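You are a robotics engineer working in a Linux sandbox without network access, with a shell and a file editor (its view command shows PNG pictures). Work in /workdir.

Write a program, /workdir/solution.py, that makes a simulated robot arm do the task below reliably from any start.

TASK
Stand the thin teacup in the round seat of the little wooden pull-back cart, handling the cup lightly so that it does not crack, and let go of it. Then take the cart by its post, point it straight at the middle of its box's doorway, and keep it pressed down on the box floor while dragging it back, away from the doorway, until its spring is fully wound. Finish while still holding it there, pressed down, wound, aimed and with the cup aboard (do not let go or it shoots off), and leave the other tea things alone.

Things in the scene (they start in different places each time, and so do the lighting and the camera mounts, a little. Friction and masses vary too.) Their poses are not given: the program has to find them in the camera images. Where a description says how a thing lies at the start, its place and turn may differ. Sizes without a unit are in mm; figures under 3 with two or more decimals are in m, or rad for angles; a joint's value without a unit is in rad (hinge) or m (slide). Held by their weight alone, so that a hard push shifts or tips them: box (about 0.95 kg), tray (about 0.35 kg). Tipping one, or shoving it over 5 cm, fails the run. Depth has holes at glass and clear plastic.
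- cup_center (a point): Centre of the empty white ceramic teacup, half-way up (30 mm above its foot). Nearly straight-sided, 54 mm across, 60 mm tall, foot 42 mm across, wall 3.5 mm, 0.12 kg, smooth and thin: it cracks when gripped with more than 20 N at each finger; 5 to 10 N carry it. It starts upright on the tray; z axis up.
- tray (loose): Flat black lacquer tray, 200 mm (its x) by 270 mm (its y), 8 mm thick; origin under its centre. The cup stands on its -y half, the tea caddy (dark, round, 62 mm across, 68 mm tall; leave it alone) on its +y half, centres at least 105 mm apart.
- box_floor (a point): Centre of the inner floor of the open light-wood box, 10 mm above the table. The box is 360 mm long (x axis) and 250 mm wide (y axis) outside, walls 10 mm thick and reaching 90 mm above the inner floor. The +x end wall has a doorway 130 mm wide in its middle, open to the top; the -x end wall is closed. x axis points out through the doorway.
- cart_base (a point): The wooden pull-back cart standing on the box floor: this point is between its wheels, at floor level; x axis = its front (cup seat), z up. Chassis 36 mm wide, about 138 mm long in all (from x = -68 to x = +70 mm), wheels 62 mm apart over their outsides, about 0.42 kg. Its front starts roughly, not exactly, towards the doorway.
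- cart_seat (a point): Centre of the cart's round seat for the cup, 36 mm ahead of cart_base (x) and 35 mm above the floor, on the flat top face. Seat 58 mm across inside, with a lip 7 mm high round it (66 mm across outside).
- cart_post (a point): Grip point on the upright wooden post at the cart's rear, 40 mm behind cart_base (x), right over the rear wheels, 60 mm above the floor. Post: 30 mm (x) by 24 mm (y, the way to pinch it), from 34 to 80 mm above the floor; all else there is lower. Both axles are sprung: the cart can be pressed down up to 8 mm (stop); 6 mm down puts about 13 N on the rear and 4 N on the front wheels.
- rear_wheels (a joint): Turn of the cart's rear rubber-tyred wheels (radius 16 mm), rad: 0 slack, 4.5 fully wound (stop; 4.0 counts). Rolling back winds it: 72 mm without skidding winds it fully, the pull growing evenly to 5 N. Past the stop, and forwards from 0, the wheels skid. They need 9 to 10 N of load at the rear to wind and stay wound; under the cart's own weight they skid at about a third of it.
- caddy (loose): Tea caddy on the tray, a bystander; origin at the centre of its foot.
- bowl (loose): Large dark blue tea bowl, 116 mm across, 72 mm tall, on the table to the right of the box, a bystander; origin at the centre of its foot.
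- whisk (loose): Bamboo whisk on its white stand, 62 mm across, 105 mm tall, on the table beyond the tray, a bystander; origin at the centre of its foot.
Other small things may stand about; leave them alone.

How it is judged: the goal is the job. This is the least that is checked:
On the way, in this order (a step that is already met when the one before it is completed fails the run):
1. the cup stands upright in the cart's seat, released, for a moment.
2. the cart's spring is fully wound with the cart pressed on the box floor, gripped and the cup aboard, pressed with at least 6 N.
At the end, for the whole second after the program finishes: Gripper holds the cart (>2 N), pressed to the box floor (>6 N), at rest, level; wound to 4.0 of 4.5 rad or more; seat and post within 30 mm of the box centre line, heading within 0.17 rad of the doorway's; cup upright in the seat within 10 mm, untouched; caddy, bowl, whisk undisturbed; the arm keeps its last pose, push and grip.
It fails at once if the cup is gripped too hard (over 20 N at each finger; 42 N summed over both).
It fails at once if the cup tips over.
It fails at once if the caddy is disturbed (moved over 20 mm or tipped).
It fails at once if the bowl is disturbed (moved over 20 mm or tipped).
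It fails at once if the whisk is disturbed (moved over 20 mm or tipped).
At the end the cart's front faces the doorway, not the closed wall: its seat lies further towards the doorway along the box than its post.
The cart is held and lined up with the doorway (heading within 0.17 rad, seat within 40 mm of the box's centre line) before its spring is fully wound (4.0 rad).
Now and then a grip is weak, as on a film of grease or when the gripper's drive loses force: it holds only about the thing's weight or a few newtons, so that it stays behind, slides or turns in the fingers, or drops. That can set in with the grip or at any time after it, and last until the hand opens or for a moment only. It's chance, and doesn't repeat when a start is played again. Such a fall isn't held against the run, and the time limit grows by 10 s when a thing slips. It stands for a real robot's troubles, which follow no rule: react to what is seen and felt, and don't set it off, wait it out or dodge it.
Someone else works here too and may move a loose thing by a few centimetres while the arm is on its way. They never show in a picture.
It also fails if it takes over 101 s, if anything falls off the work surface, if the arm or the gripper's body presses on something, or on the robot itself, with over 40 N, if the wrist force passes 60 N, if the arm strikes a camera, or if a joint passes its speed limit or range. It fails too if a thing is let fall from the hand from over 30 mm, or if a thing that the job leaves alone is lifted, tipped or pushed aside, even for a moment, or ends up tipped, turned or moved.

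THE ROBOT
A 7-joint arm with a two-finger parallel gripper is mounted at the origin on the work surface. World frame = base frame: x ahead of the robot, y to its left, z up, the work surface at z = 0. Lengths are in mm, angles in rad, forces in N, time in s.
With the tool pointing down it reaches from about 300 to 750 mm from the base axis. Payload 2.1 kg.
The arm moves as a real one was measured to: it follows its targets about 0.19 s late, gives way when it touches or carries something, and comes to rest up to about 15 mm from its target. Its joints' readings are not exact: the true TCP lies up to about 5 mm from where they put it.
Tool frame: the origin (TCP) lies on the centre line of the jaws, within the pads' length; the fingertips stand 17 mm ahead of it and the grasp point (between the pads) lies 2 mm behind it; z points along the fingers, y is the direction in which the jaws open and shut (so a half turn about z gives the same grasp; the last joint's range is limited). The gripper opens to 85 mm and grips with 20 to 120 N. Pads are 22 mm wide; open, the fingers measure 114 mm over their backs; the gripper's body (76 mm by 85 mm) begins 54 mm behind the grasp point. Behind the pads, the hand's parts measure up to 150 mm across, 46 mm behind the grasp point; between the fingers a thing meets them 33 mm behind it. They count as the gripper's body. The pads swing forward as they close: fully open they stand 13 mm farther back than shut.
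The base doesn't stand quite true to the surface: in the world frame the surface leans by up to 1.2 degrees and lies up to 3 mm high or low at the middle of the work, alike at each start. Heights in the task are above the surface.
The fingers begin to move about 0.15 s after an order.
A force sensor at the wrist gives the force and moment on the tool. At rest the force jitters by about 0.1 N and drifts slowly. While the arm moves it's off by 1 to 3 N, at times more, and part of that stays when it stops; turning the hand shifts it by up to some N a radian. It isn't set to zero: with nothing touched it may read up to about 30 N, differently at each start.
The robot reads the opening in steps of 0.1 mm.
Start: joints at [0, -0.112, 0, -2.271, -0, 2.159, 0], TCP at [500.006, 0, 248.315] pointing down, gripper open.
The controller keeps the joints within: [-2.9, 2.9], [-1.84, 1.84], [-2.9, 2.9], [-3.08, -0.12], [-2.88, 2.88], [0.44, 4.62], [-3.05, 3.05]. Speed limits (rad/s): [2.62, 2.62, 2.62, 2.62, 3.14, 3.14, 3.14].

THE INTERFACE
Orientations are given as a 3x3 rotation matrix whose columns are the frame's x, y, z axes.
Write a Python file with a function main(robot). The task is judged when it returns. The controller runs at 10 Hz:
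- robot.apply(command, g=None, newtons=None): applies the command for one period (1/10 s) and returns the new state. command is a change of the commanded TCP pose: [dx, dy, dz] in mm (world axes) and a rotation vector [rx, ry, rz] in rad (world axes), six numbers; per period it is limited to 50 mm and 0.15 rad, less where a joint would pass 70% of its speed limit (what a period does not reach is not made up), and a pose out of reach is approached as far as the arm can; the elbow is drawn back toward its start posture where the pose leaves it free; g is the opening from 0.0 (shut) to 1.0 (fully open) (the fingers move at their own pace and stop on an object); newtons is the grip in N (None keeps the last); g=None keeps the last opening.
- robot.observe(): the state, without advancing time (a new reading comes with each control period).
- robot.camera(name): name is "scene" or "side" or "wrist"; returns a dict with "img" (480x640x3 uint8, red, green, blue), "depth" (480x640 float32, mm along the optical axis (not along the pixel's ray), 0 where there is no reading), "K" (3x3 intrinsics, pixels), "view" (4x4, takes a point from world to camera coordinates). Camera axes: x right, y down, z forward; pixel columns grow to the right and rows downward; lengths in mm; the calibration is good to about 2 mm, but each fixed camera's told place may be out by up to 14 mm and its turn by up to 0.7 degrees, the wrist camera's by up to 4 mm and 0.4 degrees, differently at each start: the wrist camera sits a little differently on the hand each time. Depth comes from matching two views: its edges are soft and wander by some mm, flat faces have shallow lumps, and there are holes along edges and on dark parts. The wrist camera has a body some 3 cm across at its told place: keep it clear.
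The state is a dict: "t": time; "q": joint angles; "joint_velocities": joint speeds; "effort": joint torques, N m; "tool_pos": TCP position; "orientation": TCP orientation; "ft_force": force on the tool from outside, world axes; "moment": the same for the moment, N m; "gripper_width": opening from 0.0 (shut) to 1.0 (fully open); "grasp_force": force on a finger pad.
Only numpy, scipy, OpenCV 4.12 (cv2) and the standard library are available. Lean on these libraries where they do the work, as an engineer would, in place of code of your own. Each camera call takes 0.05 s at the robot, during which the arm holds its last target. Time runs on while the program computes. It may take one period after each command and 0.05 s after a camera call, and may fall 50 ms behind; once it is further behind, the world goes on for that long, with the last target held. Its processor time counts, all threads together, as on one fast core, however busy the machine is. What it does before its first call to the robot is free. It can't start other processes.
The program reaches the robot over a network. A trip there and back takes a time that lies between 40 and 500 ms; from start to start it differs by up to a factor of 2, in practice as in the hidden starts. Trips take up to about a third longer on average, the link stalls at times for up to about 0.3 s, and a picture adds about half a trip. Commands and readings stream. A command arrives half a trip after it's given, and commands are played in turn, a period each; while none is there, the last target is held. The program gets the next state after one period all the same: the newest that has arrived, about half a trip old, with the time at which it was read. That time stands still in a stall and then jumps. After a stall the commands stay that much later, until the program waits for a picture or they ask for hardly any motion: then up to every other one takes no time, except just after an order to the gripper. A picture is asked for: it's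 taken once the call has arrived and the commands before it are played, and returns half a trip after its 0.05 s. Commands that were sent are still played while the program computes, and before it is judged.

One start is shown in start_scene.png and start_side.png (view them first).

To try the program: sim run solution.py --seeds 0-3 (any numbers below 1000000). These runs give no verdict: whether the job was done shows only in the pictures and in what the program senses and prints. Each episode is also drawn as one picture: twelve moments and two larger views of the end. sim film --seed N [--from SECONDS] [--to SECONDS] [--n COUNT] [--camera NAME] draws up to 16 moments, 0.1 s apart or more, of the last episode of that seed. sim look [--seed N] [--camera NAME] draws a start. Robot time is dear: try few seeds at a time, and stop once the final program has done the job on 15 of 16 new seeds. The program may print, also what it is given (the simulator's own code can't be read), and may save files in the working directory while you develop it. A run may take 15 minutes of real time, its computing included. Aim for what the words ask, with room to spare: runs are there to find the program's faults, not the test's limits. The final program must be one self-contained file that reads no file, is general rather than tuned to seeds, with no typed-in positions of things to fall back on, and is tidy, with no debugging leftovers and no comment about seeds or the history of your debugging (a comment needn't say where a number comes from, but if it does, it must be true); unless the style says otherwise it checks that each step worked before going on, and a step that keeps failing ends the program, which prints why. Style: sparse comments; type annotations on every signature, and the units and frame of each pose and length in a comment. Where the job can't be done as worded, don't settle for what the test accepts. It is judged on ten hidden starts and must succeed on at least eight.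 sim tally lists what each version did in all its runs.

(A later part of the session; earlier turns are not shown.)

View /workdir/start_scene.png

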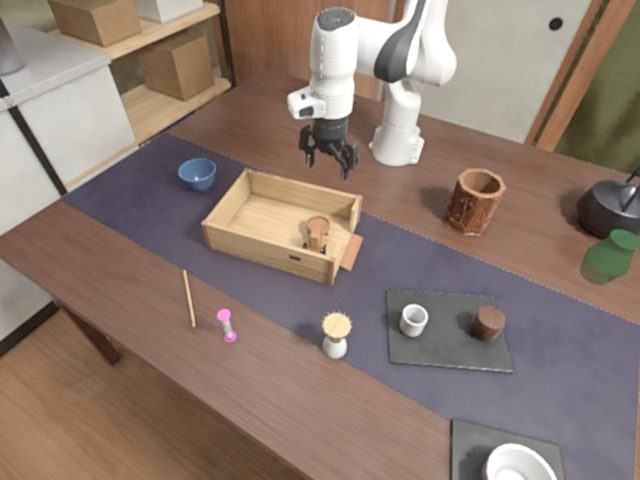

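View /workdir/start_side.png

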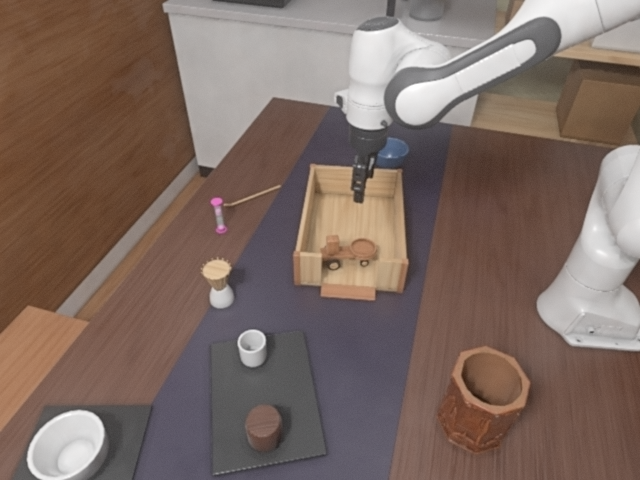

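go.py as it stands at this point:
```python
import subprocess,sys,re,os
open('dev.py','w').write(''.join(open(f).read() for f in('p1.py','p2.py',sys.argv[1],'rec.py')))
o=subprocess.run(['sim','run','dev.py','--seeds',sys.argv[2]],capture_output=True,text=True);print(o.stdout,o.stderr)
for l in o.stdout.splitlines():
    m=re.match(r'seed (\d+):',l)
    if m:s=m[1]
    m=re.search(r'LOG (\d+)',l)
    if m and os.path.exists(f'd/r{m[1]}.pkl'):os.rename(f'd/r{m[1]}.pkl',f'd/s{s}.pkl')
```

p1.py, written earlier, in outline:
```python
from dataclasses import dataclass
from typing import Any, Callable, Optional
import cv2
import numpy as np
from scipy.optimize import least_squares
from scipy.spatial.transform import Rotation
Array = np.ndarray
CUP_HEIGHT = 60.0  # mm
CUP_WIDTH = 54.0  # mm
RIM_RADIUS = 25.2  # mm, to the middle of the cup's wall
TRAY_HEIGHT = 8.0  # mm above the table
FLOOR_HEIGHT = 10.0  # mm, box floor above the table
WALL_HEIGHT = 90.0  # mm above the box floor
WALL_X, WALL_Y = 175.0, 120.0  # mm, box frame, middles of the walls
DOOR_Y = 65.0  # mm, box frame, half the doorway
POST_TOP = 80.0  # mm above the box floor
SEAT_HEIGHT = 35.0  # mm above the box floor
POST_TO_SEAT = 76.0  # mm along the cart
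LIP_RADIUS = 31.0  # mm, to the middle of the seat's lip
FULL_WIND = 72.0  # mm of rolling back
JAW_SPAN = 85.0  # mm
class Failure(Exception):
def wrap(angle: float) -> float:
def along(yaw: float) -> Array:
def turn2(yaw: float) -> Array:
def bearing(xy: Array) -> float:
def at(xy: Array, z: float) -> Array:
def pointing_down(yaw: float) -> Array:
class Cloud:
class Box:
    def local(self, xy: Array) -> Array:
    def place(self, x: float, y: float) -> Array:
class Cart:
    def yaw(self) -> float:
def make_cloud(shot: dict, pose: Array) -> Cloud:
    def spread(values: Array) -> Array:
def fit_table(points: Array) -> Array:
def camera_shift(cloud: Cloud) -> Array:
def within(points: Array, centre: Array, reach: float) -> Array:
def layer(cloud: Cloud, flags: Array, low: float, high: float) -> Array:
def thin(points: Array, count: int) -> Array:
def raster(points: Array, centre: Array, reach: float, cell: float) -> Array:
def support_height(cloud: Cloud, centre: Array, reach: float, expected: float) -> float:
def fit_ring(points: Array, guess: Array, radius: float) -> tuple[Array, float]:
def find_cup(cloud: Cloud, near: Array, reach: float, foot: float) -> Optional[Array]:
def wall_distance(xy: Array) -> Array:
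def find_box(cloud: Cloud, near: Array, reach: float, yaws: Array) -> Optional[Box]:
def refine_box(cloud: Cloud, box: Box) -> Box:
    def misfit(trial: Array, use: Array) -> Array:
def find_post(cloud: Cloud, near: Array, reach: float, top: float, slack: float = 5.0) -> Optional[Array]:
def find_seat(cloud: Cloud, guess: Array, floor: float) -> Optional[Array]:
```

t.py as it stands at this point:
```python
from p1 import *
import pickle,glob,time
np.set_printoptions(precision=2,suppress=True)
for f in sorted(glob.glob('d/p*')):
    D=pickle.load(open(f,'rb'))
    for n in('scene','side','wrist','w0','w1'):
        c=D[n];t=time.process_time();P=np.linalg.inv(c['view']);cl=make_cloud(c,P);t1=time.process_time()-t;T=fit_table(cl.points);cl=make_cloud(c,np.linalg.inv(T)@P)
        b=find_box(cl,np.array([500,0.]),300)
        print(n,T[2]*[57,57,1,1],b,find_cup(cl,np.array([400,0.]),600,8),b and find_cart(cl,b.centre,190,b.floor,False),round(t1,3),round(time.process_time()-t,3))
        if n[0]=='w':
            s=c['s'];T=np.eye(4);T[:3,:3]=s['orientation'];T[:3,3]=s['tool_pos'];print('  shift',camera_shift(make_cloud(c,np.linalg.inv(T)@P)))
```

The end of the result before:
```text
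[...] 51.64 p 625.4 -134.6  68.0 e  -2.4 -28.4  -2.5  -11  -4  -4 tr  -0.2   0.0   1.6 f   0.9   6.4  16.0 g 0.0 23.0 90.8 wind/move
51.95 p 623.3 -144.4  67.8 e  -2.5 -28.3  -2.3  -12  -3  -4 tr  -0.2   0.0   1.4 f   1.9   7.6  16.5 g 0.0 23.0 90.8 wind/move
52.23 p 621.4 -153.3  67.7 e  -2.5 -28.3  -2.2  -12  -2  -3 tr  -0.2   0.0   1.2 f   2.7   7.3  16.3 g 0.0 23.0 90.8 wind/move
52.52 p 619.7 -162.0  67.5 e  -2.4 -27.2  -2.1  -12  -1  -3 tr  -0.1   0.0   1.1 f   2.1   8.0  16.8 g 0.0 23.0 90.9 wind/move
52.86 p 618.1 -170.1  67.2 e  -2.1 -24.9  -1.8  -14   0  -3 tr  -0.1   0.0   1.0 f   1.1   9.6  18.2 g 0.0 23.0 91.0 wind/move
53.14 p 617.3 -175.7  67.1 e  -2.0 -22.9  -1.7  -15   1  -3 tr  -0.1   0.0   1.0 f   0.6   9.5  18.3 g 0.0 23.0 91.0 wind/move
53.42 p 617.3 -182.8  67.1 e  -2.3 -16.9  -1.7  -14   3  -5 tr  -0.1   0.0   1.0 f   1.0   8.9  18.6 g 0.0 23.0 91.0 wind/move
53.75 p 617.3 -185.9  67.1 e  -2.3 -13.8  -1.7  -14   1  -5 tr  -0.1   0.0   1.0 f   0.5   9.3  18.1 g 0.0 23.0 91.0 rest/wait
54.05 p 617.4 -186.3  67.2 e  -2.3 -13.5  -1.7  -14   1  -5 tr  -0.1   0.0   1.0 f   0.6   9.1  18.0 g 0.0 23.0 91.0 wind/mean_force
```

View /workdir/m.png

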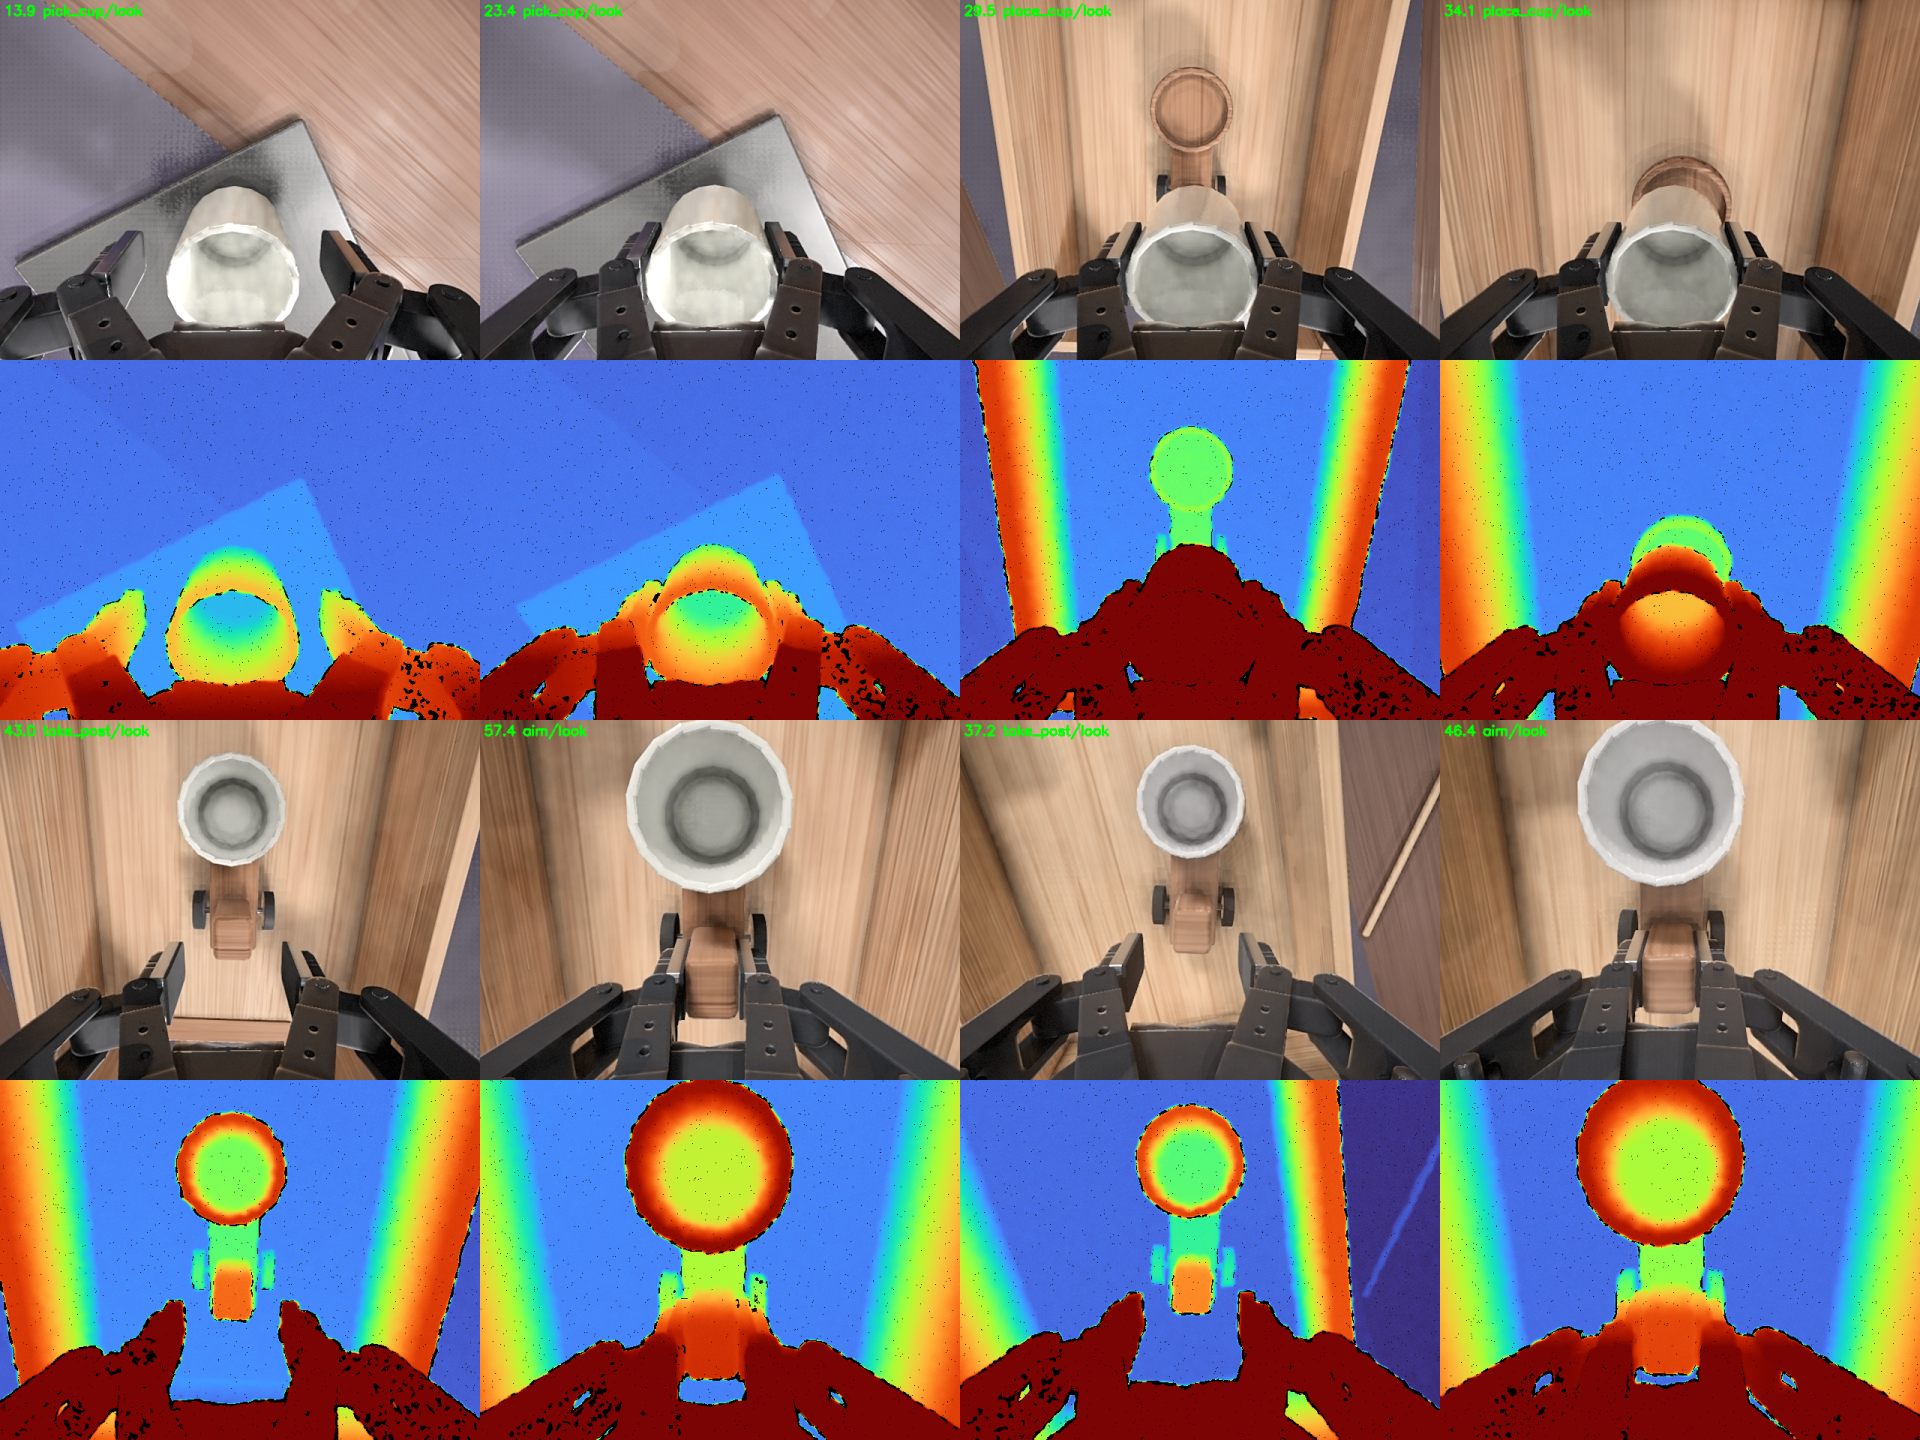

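```bash
cd /workdir; (cat p3.py; cat <<'E'

def main(robot):
    j=Job(robot);arm=j.arm;arm.calibrate();j.survey();j.overview(False)
    j.take_post();j.aim();hang=arm.mean_force();back=-along(j.box.yaw);p0=arm.goal.copy()
    for load in (16,23):
        arm.move(at(arm.goal,j.stand-7),speed=25)
        for push in np.linspace(4,4-load,8):arm.push[2]=push;arm.step()
        arm.rest();start=arm.pos;R=[]
        def w():
            arm.push[2]-=.08*(load-(arm.force-hang)[2]);R.append([(arm.pos-start)[:2]@back,-(arm.force-hang)[:2]@back,(arm.force-hang)[2],arm.pos[2]-j.stand])
        arm.watch=w;arm.wait(1)
        arm.move(at(start[:2]+125*back,arm.goal[2]),speed=22);arm.wait(1)
        arm.move(at(start[:2]-15*back,arm.goal[2]),speed=28);arm.wait(.5);arm.watch=None
        R=np.array(R);print(R[:len(R)//4*4].reshape(-1,4,4).mean(1).round(1).T)
        arm.push[2]=4;arm.move(p0,speed=25);arm.settle();hang=arm.mean_force()
E
) > x3.py; python3 go.py x3.py 8
cat > t.py <<'E'
from p1 import *
import pickle
def CL(c):
    pose=np.linalg.inv(c['view']@c['table']);pose[:3,3]-=c['table'][:3,:3].T@c['s']['orientation']@c['shift'];return make_cloud(c,pose),pose
def ortho(c,pose,ctr,z,s=4,n=480):
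    H=c['K']@np.linalg.inv(pose)[:3]@np.array([[0,1/s,ctr[0]-n/2/s],[1/s,0,ctr[1]-n/2/s],[0,0,z],[0,0,1]])
    return cv2.warpPerspective(c['img'][...,::-1],H,(n,n),flags=cv2.WARP_INVERSE_MAP|1)
if __name__=='__main__':
  R=[]
  for sd,g in((0,[548,-151.]),(4,[691,-94.])):
    C=pickle.load(open(f'd/s{sd}.pkl','rb'))['c'];r=[]
    for i in(2,7,8):
        cl,pose=CL(C[i]);f=support_height(cl,g,100,8);s=find_seat(cl,np.array(g),f);im=ortho(C[i],pose,s,f+42)
        for rad in(29,33):cv2.circle(im,(240,240),rad*4,(0,255,0))
        r.append(im)
    cl,pose=CL(C[11]);k=find_cart(cl,np.array(g),100,8,True);im=ortho(C[11],pose,k.post,k.floor+80)
    cv2.polylines(im,[((np.array([[15,12],[15,-12],[-15,-12],[-15,12]])@turn2(k.yaw).T)[:,::-1]*4+240).astype('i4')],True,(0,255,0));r.append(im)
    R.append(np.hstack(r))
  cv2.imwrite('m.png',np.vstack(R))
E
python3 t.py
```

View /workdir/m.png

```text
seed 8: ran (55.33 s, 0.17 s of it while the program computed)
  peaks (forces smoothed over 0.04 s; joint_speed as a share of its limit): {'wrist_N': 21.97, 'joint_speed': 0.39}
  printed:
    3.8333 Box(centre=array([562.25, -64.44]), yaw=np.float64(1.7143641300891161), floor=8.856851577758789) Cart(post=array([561.08, -47.35]), seat=array([555.75,  28.37]), floor=8.845157623291016)
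    7.0583 [562.07 -43.44  88.08] None -1.5005902287313821
    15.7417 Box(centre=array([562.43, -64.42]), yaw=np.float64(1.7020812620380887), floor=8.318482398986816)
    [[  0.    0.    0.    0.    0.    0.8   5.3  12.7  21.9  32.2  42.8  53.7  65.7  75.4  85.2  95.2 102.3 107.1 108.6 108.8 108.9 108.8 108.1 102.   91.2  79.2  63.5
       48.1  36.1  31.9  19.6  10.4   4.1]
     [ -0.    0.    0.1   0.    0.1   0.7   1.4   1.5   2.4   3.    3.9   4.7   5.    6.8   6.9   7.    7.    6.9   6.9   6.9   6.8   6.2   4.3   3.4   2.6   1.7   0.4
       -0.6  -2.8  -7.   -7.   -7.1  -7.1]
     [ 15.3  15.2  15.3  15.3  15.3  15.3  15.5  16.1  15.9  16.1  16.2  16.2  16.2  16.4  16.2  16.4  16.2  16.5  16.4  16.3  16.2  16.3  16.8  16.9  16.5  16.5  16.
       16.3  15.9  14.9  15.   15.2  15.2]
     [ -4.8  -4.8  -4.8  -4.8  -4.8  -4.8  -5.   -5.2  -5.2  -5.2  -5.3  -5.3  -5.3  -5.4  -5.4  -5.4  -5.4  -5.4  -5.4  -5.3  -5.3  -5.3  -5.6  -5.8  -5.7  -5.5  -5.4
       -5.3  -5.1  -4.7  -4.6  -4.7  -4.8]]
    [[  0.    0.    0.    0.    0.    0.6   4.2  11.9  20.6  31.4  43.6  55.2  67.3  73.7  82.1  89.6  96.4 100.6 101.9 102.1 102.3 102.3 101.8  97.4  87.5  75.4  64.9
       50.   37.8  27.   24.   13.5   7.6]
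     [ -0.4  -0.5  -0.5  -0.5  -0.3   1.4   2.4   2.8   3.2   4.6   5.2   5.3   5.9   8.3   8.9   8.9   9.    9.2   8.9   8.8   8.8   8.1   5.4   3.8   2.4   0.9  -0.6
       -1.8  -3.2  -6.2  -9.   -8.9  -9. ]
     [ 18.6  18.7  19.   19.9  20.8  22.4  23.5  23.1  23.1  23.3  23.6  23.8  24.1  24.2  24.1  23.3  23.7  23.4  23.4  23.3  23.   23.3  23.8  23.9  23.9  23.4  23.3
       23.4  23.3  22.5  22.4  22.9  23.1]
     [ -6.6  -6.7  -6.8  -7.2  -7.6  -7.9  -8.1  -8.2  -8.3  -8.4  -8.4  -8.4  -8.4  -8.4  -8.3  -8.3  -8.3  -8.3  -8.3  -8.3  -8.3  -8.3  -8.3  -8.4  -8.4  -8.2  -7.9
       -7.5  -7.3  -6.7  -6.1  -6.1  -6.1]]
    LOG 312902 shift [0.93 1.33 0.  ]
seed 8 drawn, picture: /workdir/pics/film_7_8.png
1 run
```

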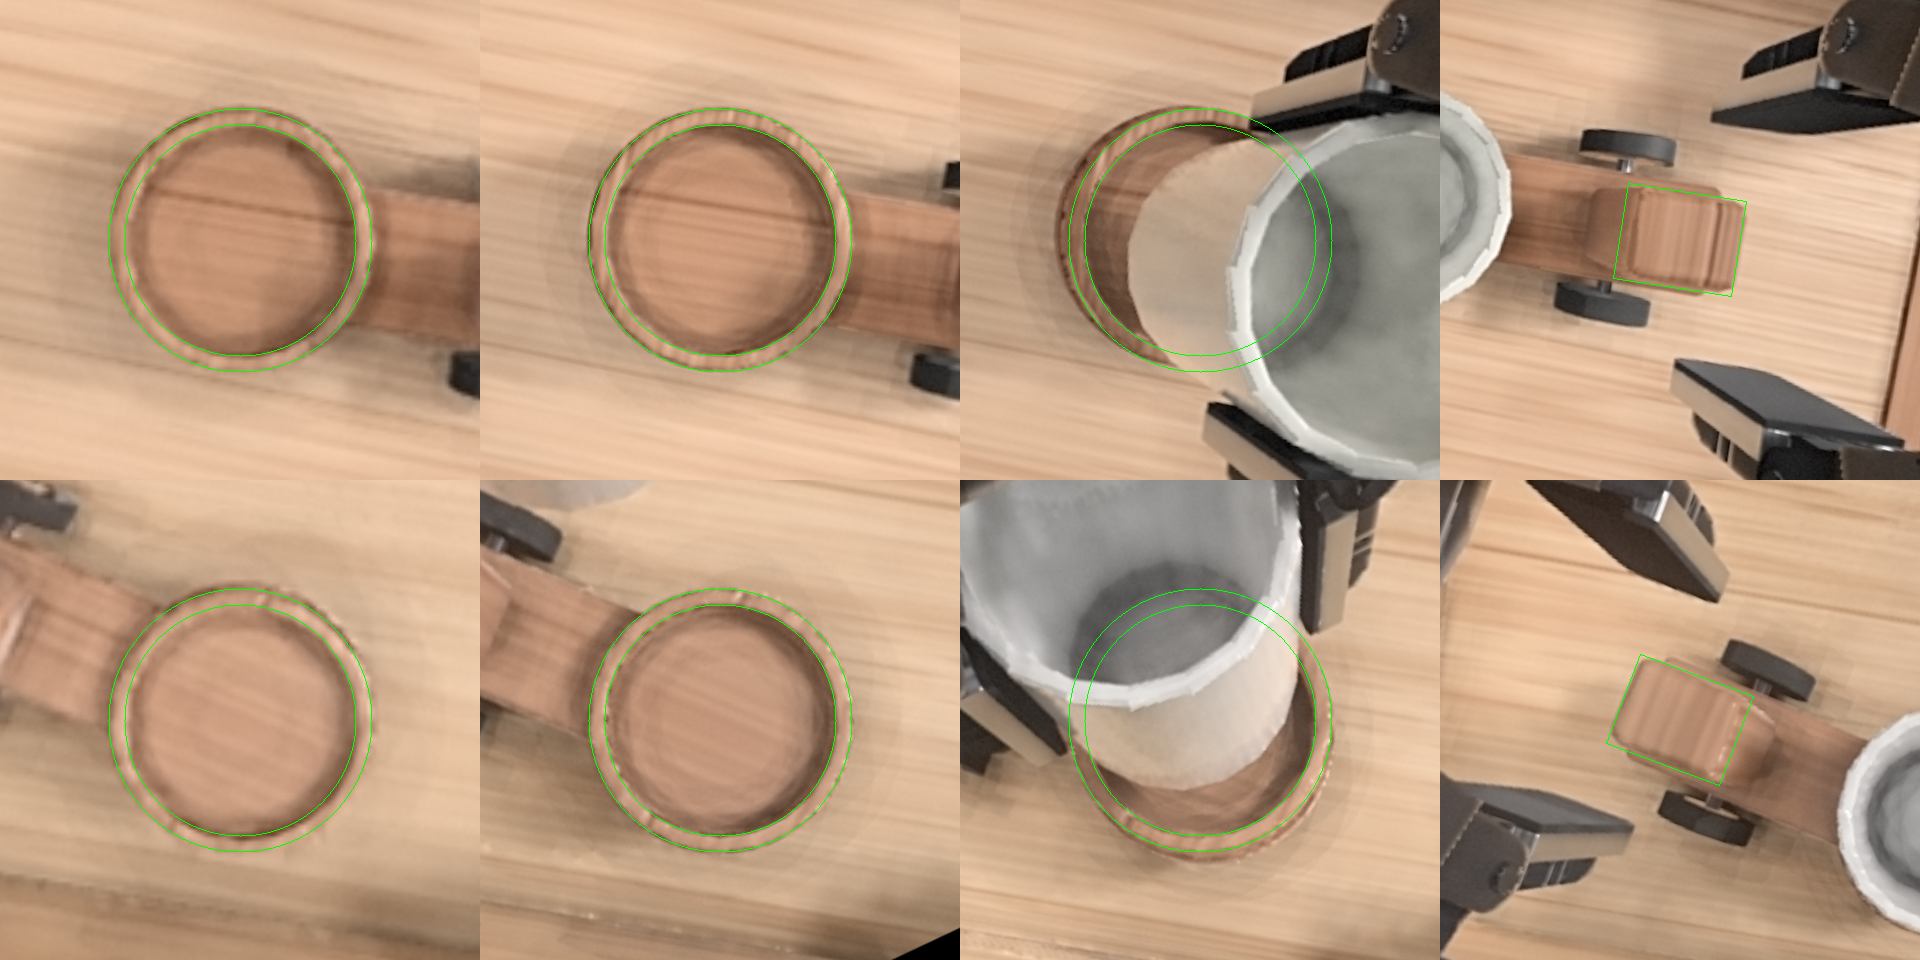

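```bash
cd /workdir; cat > t2.py <<'E'
from t import *
import sys
np.set_printoptions(precision=3,suppress=True,linewidth=170)
def pl(p,o,h):
    if len(p)<30:return None
    q=(p[:,:2]-o)@turn2(h);A=np.c_[q,np.ones(len(q))];m=np.ones(len(q),bool)
    for i in range(4):x=np.linalg.lstsq(A[m],p[m,2],rcond=None)[0];r=abs(A@x-p[:,2]);m=r<2.5*np.median(r)
    return x
for sd in sys.argv[1:]:
    L=pickle.load(open(f'd/s{sd}.pkl','rb'))
    for c in L['c']:
        if c['name']!='wrist' or not any(k in c['w'] for k in('take_post','aim','wind')):continue
        cl,pose=CL(c);tb=c['table'];p=(c['s']['tool_pos']-tb[:3,3])@tb[:3,:3];R=tb[:3,:3].T@c['s']['orientation'];h=bearing(-R[:,0]);o=p[:2]
        F=layer(cl,cl.flat,0,16);f=pl(F[within(F,o,110)],o,h);cl.points[:,2]-=f[2]
        cup=find_cup(cl,o,76,p[2]-f[2]-64+35 if p[2]<100 else 35)
        P=layer(cl,cl.flat,68,100);D=layer(cl,cl.flat,22,60);Q=layer(cl,cl.flat&cl.pale,78,115)
        print(sd,c['w'][:9],'floor',f,'post',pl(P[within(P,o,8)],o,h),'deck',pl(D[within(D,o+30*along(h),12)],o,h),'tool',round(-R[2,0],3))
        if cup is not None:print('       cup',(cup-o)@turn2(h),'bottom',pl(D[within(D,cup,15)],cup,h),'rim',pl(Q[within(Q,cup,30)],cup,h))
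    S=[s for s in L['s'] if 'wind' in s['w']]
    for s in S[::6]:
        R=s['orientation'];print('   ',round(s['t'],1),(s['ft_force']-S[0]['ft_force'])@R,(s['moment']-S[0]['moment'])@R)
    S=[s for s in L['s'] if 'aim' in s['w']];s=S[20];print('lift',(s['ft_force']-S[0]['ft_force'])@s['orientation'],(s['moment']-S[0]['moment'])@s['orientation'])
E
python3 t2.py 0 4 8; python3 -c "
import cv2;i=cv2.imread('start_side.png')[220:285,305:395];cv2.imwrite('m.png',cv2.resize(i,None,fx=9,fy=9,interpolation=2))"
```

View /workdir/m.png

```text
0 take_post floor [-0.005  0.002  7.975] post [-0.038 -0.007 79.571] deck [-0.046 -0.011 33.743] tool -0.008
       cup [72.628  0.594] bottom [-0.043  0.002 37.386] rim [-0.048  0.002 91.343]
0 take_post floor [-0.006  0.001  7.878] post [-0.05   0.002 79.293] deck [-0.03  -0.001 33.045] tool -0.0
       cup [72.632 -0.021] bottom [-0.044  0.005 37.137] rim [-0.045  0.002 91.096]
0 aim/look floor [-0.006  0.002  8.06 ] post [-0.046  0.011 94.827] deck [-0.037  0.002 48.683] tool 0.0
       cup [72.642 -0.106] bottom [-0.045  0.002 52.441] rim [ -0.046   0.004 106.487]
0 aim/look floor [0.001 0.008 7.558] post [-0.044  0.005 92.884] deck [-0.038  0.009 46.521] tool -0.004
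       cup [72.765 -0.052] bottom [-0.052  0.009 50.149] rim [ -0.049   0.008 104.185]
0 wind/look floor [0.    0.01  6.484] post [-0.013  0.018 73.353] deck [ 0.003  0.02  27.091] tool 0.019
       cup [71.897 -0.038] bottom [-0.013  0.017 33.447] rim [-0.013  0.014 87.441]
    57.5 [0. 0. 0.] [0. 0. 0.]
    58.1 [-0.196  0.038  0.072] [ 0.003 -0.016 -0.   ]
    58.6 [-0.263  0.514 -0.011] [-0.016  0.003 -0.001]
    59.2 [ 0.278  0.916 -6.053] [-0.311 -0.079 -0.122]
    59.8 [  0.724   0.391 -20.653] [-0.196 -0.424 -0.214]
    60.5 [  0.723   0.199 -20.163] [-0.165 -0.369 -0.132]
    61.1 [  0.817  -0.076 -21.145] [-0.12  -0.474 -0.095]
    61.7 [ -3.016  -0.943 -21.044] [ 0.2   -1.576 -0.255]
    62.3 [ -6.505   0.5   -22.829] [-0.245 -2.664 -0.296]
    62.9 [ -8.238   1.065 -23.413] [-0.391 -3.216 -0.296]
    63.5 [ -9.318   1.531 -22.931] [-0.185 -3.424 -0.296]
    64.1 [ -9.411   1.146 -23.06 ] [-0.157 -3.663 -0.305]
    64.7 [ -9.529   0.862 -23.086] [-0.175 -3.687 -0.3  ]
lift [0.058 0.727 6.925] [-0.176  0.27   0.064]
4 take_post floor [-0.006  0.003  8.449] post [-0.055 -0.004 80.061] deck [-0.041 -0.007 33.751] tool -0.0
       cup [73.72  -0.028] bottom [-0.038  0.006 37.508] rim [-0.044  0.004 91.835]
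4 take_post floor [-0.006  0.003  8.659] post [-0.042 -0.006 79.562] deck [-0.026  0.007 33.053] tool 0.005
       cup [71.711  1.653] bottom [-0.042  0.005 37.329] rim [-0.045  0.001 91.573]
4 aim/look floor [-0.006  0.003  8.786] post [-0.042  0.005 96.022] deck [-0.043  0.005 49.822] tool 0.001
       cup [71.983  1.307] bottom [-0.049  0.004 53.389] rim [ -0.051   0.002 107.663]
4 aim/look floor [-0.005  0.003  8.901] post [-0.054  0.01  92.347] deck [-0.042  0.014 45.928] tool -0.002
       cup [71.935  1.376] bottom [-0.05   0.011 49.441] rim [ -0.055   0.01  103.646]
4 wind/look floor [-0.005  0.006  8.084] post [-0.018  0.008 73.96 ] deck [-0.009  0.013 27.573] tool 0.014
       cup [71.374  1.612] bottom [-0.019  0.002 33.179] rim [-0.023  0.005 87.4  ]
    46.5 [0. 0. 0.] [0. 0. 0.]
    47.2 [ 0.165 -0.176 -0.044] [0.048 0.013 0.026]
    47.8 [ 0.502 -0.215 -2.567] [-0.178 -0.145 -0.043]
    48.3 [ 0.102  0.645 -7.913] [-0.205 -0.253 -0.007]
    49.0 [  0.254   0.782 -21.407] [-0.241 -0.65  -0.02 ]
    49.5 [  0.008   0.722 -21.837] [-0.256 -0.724  0.01 ]
    50.1 [ -0.04    0.768 -22.37 ] [-0.263 -0.805  0.045]
    50.8 [ -2.702   0.433 -21.484] [-0.129 -1.561  0.075]
    51.4 [ -5.865   0.554 -21.827] [-0.055 -2.346  0.036]
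    52.0 [ -7.421  -0.661 -22.088] [ 0.175 -2.705  0.013]
    52.5 [ -7.827  -0.914 -22.37 ] [ 0.24  -3.145  0.007]
    53.1 [ -9.226   0.759 -23.85 ] [-0.367 -3.456 -0.022]
    53.8 [ -8.945   0.829 -23.624] [-0.292 -3.387 -0.079]
lift [ 0.2   -1.387  7.2  ] [0.446 0.244 0.163]
8 take_post floor [-0.007 -0.002  8.368] post [-0.001  0.002 79.86 ] deck [-0.008 -0.017 34.129] tool -0.007
8 take_post floor [-0.007 -0.002  8.201] post [-0.009  0.005 79.489] deck [-0.015  0.003 33.943] tool 0.007
8 aim/look floor [-0.006 -0.002  8.343] post [-0.015  0.01  93.073] deck [-0.019  0.004 47.195] tool -0.007
8 aim/look floor [-0.006 -0.002  8.342] post [-0.019  0.011 93.496] deck [-0.019  0.01  47.682] tool -0.004
lift [-0.549 -1.532  5.72 ] [0.427 0.142 0.016]
```

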